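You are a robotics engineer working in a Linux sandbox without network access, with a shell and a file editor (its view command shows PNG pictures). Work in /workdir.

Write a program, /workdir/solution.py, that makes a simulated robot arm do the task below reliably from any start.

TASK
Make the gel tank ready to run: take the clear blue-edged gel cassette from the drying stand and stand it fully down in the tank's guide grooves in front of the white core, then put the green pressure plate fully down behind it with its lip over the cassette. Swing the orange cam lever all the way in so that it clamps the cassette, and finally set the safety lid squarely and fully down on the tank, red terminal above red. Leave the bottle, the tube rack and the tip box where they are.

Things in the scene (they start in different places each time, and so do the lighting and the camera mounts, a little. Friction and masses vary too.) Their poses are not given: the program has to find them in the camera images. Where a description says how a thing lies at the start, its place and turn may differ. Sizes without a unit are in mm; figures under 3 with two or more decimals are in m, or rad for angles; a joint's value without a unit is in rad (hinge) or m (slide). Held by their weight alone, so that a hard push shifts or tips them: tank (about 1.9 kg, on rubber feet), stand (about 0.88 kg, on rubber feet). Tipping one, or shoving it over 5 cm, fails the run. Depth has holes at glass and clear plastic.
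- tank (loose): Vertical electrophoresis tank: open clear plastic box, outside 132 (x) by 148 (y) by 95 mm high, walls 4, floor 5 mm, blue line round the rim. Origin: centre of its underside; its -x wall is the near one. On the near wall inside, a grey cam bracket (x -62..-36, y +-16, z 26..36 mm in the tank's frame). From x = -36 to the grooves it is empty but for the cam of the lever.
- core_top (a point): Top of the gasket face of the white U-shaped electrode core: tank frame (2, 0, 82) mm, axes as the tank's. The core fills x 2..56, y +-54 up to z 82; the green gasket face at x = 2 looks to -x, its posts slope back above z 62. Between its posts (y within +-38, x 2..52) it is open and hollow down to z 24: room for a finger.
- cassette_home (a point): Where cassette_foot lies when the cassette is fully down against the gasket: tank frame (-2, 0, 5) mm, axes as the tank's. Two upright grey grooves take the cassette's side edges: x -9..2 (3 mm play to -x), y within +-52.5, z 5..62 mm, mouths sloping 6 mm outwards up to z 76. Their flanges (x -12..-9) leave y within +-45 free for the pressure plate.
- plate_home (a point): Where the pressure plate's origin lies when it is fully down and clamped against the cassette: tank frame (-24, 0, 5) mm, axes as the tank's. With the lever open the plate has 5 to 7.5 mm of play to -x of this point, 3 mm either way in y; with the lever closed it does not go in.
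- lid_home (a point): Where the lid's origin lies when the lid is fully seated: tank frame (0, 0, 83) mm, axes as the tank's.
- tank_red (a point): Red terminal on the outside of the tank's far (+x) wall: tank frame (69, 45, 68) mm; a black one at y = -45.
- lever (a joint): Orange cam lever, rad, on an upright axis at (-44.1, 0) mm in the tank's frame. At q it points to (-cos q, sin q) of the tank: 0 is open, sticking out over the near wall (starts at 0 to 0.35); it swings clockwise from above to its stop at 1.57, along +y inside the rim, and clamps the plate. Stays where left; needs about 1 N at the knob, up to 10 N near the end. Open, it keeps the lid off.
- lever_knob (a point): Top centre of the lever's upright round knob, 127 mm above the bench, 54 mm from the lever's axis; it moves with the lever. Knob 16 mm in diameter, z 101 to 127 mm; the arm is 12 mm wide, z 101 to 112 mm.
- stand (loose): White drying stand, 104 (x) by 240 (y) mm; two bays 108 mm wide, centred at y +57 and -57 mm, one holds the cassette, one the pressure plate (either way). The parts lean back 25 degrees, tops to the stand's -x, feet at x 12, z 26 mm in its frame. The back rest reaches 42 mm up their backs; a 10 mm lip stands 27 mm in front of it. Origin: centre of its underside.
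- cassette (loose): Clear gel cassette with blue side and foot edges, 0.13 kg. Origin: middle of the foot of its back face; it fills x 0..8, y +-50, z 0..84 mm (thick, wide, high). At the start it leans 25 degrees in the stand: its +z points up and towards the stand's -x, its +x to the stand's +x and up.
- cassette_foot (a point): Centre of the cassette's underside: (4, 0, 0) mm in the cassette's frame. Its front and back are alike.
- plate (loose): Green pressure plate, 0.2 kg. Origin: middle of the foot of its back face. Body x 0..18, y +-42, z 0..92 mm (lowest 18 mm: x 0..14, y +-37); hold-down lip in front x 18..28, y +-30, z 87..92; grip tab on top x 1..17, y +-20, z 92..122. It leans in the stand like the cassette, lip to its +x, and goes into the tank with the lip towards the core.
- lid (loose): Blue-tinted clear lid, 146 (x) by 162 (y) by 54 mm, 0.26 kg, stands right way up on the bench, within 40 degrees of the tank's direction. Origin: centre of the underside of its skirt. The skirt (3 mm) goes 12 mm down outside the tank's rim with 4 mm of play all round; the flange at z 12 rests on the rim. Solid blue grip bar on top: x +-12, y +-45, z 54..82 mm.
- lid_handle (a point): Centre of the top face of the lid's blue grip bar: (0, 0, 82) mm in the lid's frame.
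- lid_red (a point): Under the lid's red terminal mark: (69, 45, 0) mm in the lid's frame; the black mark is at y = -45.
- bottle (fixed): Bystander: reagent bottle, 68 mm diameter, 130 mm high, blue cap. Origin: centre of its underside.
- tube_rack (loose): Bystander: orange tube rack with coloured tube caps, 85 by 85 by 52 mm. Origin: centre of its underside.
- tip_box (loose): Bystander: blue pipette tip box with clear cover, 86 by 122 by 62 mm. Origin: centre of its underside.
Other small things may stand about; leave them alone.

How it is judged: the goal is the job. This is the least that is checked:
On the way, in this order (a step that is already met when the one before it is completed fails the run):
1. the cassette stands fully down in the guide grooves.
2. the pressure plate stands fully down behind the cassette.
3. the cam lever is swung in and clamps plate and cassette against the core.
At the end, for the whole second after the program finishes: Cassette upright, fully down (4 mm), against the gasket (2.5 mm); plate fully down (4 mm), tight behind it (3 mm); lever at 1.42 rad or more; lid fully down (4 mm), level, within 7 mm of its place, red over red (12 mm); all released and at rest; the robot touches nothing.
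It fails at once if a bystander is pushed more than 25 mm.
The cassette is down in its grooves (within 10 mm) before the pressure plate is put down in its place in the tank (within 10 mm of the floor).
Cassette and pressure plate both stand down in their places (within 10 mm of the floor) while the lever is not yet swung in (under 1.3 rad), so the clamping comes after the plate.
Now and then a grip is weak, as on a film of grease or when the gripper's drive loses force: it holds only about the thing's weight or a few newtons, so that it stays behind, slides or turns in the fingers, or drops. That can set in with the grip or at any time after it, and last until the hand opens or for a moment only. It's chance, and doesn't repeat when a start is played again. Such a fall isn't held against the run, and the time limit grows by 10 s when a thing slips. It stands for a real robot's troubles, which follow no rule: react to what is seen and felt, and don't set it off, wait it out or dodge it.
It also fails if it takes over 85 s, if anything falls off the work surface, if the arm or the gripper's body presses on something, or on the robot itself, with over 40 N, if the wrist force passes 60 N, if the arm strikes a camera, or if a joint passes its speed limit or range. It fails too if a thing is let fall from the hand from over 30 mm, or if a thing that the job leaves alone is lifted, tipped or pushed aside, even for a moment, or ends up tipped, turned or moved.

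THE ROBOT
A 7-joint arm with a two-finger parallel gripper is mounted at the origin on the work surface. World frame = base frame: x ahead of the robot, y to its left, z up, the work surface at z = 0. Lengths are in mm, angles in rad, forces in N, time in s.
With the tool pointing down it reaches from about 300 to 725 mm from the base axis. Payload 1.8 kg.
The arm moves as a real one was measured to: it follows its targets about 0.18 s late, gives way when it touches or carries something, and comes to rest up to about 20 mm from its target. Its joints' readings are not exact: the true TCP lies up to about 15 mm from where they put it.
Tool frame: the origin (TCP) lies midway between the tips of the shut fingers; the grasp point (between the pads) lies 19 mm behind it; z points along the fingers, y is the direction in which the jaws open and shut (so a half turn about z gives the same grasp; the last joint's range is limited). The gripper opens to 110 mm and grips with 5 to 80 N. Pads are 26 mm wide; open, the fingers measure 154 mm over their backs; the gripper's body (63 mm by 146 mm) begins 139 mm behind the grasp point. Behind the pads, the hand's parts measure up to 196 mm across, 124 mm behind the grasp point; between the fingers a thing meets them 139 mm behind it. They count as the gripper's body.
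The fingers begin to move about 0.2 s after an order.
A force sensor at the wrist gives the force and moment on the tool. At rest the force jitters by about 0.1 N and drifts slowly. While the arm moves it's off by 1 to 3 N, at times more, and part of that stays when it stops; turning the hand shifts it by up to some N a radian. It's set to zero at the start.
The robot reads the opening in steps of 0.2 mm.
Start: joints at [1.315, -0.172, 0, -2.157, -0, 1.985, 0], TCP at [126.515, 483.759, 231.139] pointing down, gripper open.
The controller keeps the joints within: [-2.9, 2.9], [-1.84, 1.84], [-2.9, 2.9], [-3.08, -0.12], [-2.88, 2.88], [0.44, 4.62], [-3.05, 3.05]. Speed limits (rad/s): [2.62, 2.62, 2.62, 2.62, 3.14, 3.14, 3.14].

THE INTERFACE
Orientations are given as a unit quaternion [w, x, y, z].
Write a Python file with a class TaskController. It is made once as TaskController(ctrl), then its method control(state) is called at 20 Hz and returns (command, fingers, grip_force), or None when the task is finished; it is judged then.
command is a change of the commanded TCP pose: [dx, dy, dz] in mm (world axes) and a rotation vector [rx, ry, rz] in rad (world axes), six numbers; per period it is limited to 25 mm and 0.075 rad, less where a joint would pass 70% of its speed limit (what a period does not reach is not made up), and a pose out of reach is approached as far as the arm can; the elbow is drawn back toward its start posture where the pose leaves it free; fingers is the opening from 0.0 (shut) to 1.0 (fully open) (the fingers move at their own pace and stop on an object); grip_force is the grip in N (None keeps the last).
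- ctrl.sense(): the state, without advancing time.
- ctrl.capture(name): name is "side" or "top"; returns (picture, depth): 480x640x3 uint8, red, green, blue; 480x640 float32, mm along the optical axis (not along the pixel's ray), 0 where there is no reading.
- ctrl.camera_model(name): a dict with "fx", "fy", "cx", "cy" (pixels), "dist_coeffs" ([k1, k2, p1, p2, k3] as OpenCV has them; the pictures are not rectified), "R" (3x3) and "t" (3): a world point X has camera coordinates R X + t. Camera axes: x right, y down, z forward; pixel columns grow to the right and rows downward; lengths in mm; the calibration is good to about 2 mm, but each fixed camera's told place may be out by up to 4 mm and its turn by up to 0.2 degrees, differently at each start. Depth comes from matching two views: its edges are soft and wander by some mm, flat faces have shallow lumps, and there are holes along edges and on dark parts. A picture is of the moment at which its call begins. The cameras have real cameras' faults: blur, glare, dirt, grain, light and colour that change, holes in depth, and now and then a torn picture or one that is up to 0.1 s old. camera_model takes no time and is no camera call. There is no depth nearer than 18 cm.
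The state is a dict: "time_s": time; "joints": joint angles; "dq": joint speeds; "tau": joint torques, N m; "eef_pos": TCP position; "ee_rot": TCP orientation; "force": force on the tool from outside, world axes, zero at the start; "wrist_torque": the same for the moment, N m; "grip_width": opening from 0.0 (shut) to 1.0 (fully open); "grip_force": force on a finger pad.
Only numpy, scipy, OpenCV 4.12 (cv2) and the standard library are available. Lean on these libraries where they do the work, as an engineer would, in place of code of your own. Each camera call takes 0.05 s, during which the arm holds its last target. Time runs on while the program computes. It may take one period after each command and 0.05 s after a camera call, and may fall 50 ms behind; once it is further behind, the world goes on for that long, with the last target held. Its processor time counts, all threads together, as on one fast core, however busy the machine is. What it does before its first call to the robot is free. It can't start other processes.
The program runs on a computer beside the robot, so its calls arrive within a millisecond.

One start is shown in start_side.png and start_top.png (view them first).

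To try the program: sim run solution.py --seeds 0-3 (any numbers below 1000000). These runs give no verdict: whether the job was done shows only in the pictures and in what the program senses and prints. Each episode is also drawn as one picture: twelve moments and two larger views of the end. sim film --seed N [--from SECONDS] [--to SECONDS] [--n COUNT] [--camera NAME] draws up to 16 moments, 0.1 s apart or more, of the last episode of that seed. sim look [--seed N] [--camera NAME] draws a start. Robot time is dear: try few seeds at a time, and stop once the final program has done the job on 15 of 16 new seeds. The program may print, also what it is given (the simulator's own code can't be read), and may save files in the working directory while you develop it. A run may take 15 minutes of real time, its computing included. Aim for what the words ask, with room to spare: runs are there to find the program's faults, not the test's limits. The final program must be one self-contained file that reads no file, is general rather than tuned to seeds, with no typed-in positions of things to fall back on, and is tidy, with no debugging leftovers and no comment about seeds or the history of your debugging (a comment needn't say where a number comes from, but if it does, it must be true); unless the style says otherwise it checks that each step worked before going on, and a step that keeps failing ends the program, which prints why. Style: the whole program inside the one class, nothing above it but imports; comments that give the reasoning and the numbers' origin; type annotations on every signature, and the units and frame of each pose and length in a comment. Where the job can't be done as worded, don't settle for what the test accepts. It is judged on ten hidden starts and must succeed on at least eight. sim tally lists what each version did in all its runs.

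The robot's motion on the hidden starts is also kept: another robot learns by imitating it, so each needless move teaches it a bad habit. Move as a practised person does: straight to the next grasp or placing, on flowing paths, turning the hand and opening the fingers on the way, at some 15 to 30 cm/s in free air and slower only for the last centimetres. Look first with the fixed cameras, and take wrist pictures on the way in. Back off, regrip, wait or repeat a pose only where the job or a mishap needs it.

View /workdir/start_side.png

View /workdir/start_top.png

```bash
cd /workdir; ls -la; sim --help; sim run --help; sim look --help; sim film --help; nproc; python3 -c "import sys,numpy,scipy,cv2;print(sys.version,numpy.__version__,scipy.__version__,cv2.__version__)"; pip list 2>/dev/null
```

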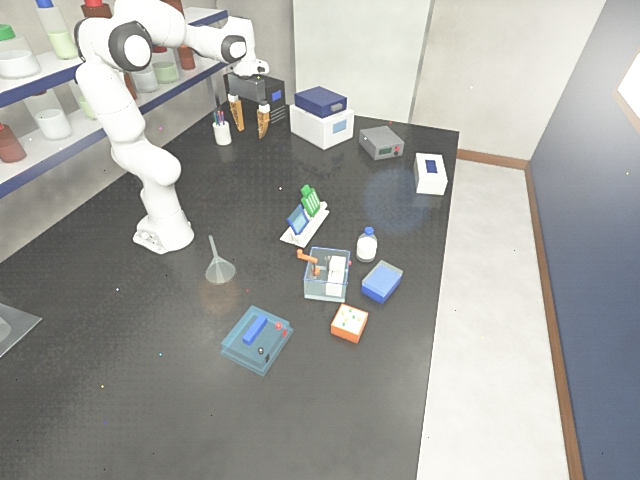

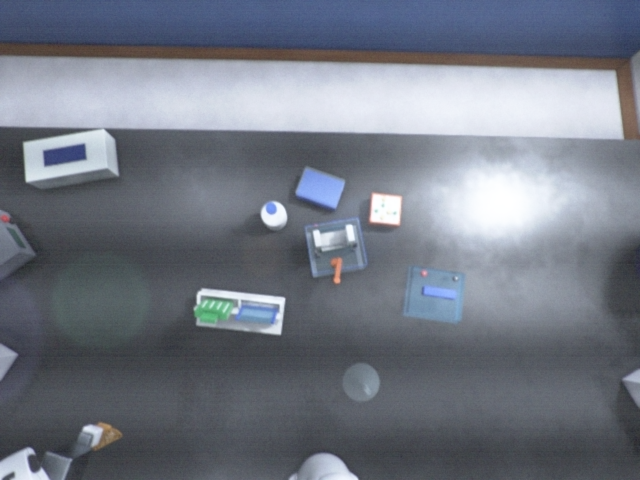

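```text
total 760
drwxr-xr-x  3 agent agent   4096 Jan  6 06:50 .
drwxr-xr-x 23 root  root    4096 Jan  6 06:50 ..
drwxr-xr-x  2 agent agent   4096 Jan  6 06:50 pics
-rw-r--r--  1 agent agent 384360 Jan  1  1970 start_side.png
-rw-r--r--  1 agent agent 379230 Jan  1  1970 start_top.png
usage: sim [-h] {run,look,film,tally} ...

positional arguments:
  {run,look,film,tally}

options:
  -h, --help            show this help message and exit
usage: sim run [-h] [--seeds SEEDS] [--film] program

positional arguments:
  program

options:
  -h, --help     show this help message and exit
  --seeds SEEDS
  --film
usage: sim look [-h] [--seed SEED] [--camera CAMERA]

options:
  -h, --help       show this help message and exit
  --seed SEED
  --camera CAMERA
usage: sim film [-h] [--seed SEED] [--from START] [--to STOP] [--n N]
                [--camera CAMERA]

options:
  -h, --help       show this help message and exit
  --seed SEED
  --from START
  --to STOP
  --n N
  --camera CAMERA
4
3.13.15 (main, Aug  5 2026, 12:25:43) [GCC 15.3.0] 2.3.5 1.16.1 4.12.0
```

```bash
cd /workdir; mkdir -p data; cat > grab.py <<'E'
import numpy as np, pickle, os, time
class TaskController:
    def __init__(self, ctrl):
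        self.c=ctrl
    def control(self, s):
        d={'state':s}
        for n in ('top','side'):
            d[n]=[self.c.capture(n) for _ in range(4)]
            d[n+'_m']=self.c.camera_model(n)
        k=len(os.listdir('/workdir/data'))
        pickle.dump(d,open(f'/workdir/data/g{k}_{os.getpid()}.pkl','wb'))
        print(k,s,d['top_m'],d['side_m'])
        return None
E
time sim run grab.py --seeds 0-1; ls data pics; sim tally
```

```text
seed 0: ran (1.7 s)
  peaks (forces smoothed over 0.04 s; joint_speed as a share of its limit): {'wrist_N': 0.05, 'joint_speed': 0.0}
  printed:
    0 {'time_s': 0.0, 'joints': array([ 1.31499204e+00, -1.69308742e-01,  7.91864007e-06, -2.15741084e+00,
           -5.14998664e-08,  1.98525889e+00,  1.50072903e-05]), 'dq': array([-0.00082455, -0.00013523, -0.00097939,  0.00022439,  0.00027916,
            0.00107542,  0.00014962]), 'tau': array([-2.73332383e-02, -2.75482097e+01, -1.76333043e-01,  2.54037430e+01,
            7.61261712e-01,  2.69940695e+00,  1.84946883e-02]), 'eef_pos': array([126.39869673, 483.31238846, 229.61962586]), 'ee_rot': array([ 0.00086936,  0.79152638,  0.61113335, -0.0011248 ]), 'force': array([0., 0., 0.]), 'wrist_torque': array([-0.00312758, -0.00202303, -0.00470438]), 'grip_force': 0.0, 'grip_width': 1.0} {'fx': 435.7, 'fy': 435.16, 'cx': 324.36, 'cy': 240.75, 'dist_coeffs': array([-0.05472,  0.05893, -0.00073,  0.0007 , -0.01938]), 'R': array([[-0.00587612, -0.99998095,  0.00188969],
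           [-0.98349596,  0.0054375 , -0.18084839],
           [ 0.18083467, -0.00292119, -0.98350917]]), 't': array([   8.25182107,  634.34543402, 1125.80337753])} {'fx': 350.31333333333333, 'fy': 350.31333333333333, 'cx': 325.24666666666667, 'cy': 249.57333333333335, 'dist_coeffs': array([0., 0., 0., 0., 0.]), 'R': array([[ 0.96436793,  0.26444945,  0.00780944],
           [ 0.19419318, -0.68750044, -0.6997372 ],
           [-0.17967613,  0.67632065, -0.71435766]]), 't': array([-609.26913666,  -47.67793237, 1315.08443086])}
seed 1: ran (1.7 s)
  peaks (forces smoothed over 0.04 s; joint_speed as a share of its limit): {'wrist_N': 0.05, 'joint_speed': 0.0}
  printed:
    1 {'time_s': 0.0, 'joints': array([ 1.31500166e+00, -1.69299923e-01, -5.50185038e-06, -2.15742042e+00,
            2.66695268e-06,  1.98528434e+00, -4.01378489e-06]), 'dq': array([-0.00070297,  0.00017353,  0.00060685,  0.00094365,  0.00038353,
            0.00044433,  0.00038782]), 'tau': array([-2.32515630e-02, -2.75178382e+01, -1.61732336e-01,  2.54398969e+01,
            7.88316295e-01,  2.71107175e+00,  1.80191517e-02]), 'eef_pos': array([126.40044272, 483.31591452, 229.61291841]), 'ee_rot': array([ 0.00086531,  0.79152201,  0.61113902, -0.00112347]), 'force': array([0., 0., 0.]), 'wrist_torque': array([ 0.00464233, -0.01062143,  0.00314246]), 'grip_force': 0.0, 'grip_width': 1.0} {'fx': 435.7, 'fy': 435.16, 'cx': 324.36, 'cy': 240.75, 'dist_coeffs': array([-0.05472,  0.05893, -0.00073,  0.0007 , -0.01938]), 'R': array([[-1.99014496e-02, -9.99796669e-01, -3.24853485e-03],
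           [-9.81796460e-01,  2.01568009e-02, -1.88863481e-01],
           [ 1.88890559e-01, -5.69257032e-04, -9.81997980e-01]]), 't': array([  30.01434145,  632.62650311, 1145.63631247])} {'fx': 350.31333333333333, 'fy': 350.31333333333333, 'cx': 325.24666666666667, 'cy': 249.57333333333335, 'dist_coeffs': array([0., 0., 0., 0., 0.]), 'R': array([[ 0.97055261,  0.24011726, -0.01926994],
           [ 0.1603667 , -0.70374519, -0.69211648],
           [-0.17975024,  0.6686452 , -0.72152855]]), 't': array([-611.0180509 ,  -18.68009301, 1316.258023  ])}
2 run
data:
g0_880.pkl
g1_881.pkl

pics:
version 1, grab.py: 2 runs, on seeds 0-1; peak wrist force 0 N, highest fall 0 mm, largest shift of a thing to be left alone 0 mm
The program as it stands hasn't run.

real	0m7.061s
user	0m0.023s
sys	0m0.004s
```

```bash
cd /workdir; sim run grab.py --seeds 2-11 | grep -v '^ ' ; ls data pics; sim look --seed 3; sim look --seed 3 --camera wrist; ls pics
cat > v.py <<'E'
import pickle,glob,numpy as np,cv2
def load(k): return pickle.load(open(glob.glob(f'/workdir/data/g{k}_*.pkl')[0],'rb'))
if __name__=='__main__':
  for n in ('top','side'):
    ims=[load(k)[n][0][0] for k in range(12)]
    cv2.imwrite(f'all_{n}.png',np.vstack([np.hstack(ims[i*3:i*3+3]) for i in range(4)])[...,::-1])
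E
python3 v.py
```

View /workdir/all_top.png

View /workdir/all_side.png

```text
seed 2: ran (1.7 s)
seed 3: ran (1.7 s)
seed 4: ran (1.7 s)
seed 5: ran (1.7 s)
seed 6: ran (1.7 s)
seed 7: ran (1.7 s)
seed 8: ran (1.7 s)
seed 9: ran (1.7 s)
seed 10: ran (1.7 s)
seed 11: ran (1.7 s)
10 run
data:
g0_880.pkl
g10_4992.pkl
g11_4989.pkl
g1_881.pkl
g2_1728.pkl
g3_1725.pkl
g4_1727.pkl
g5_1726.pkl
g6_3366.pkl
g7_3357.pkl
g8_3363.pkl
g9_3360.pkl

pics:
picture: /workdir/pics/look_1.png
look_1.png
refused: cameras: side, top
```

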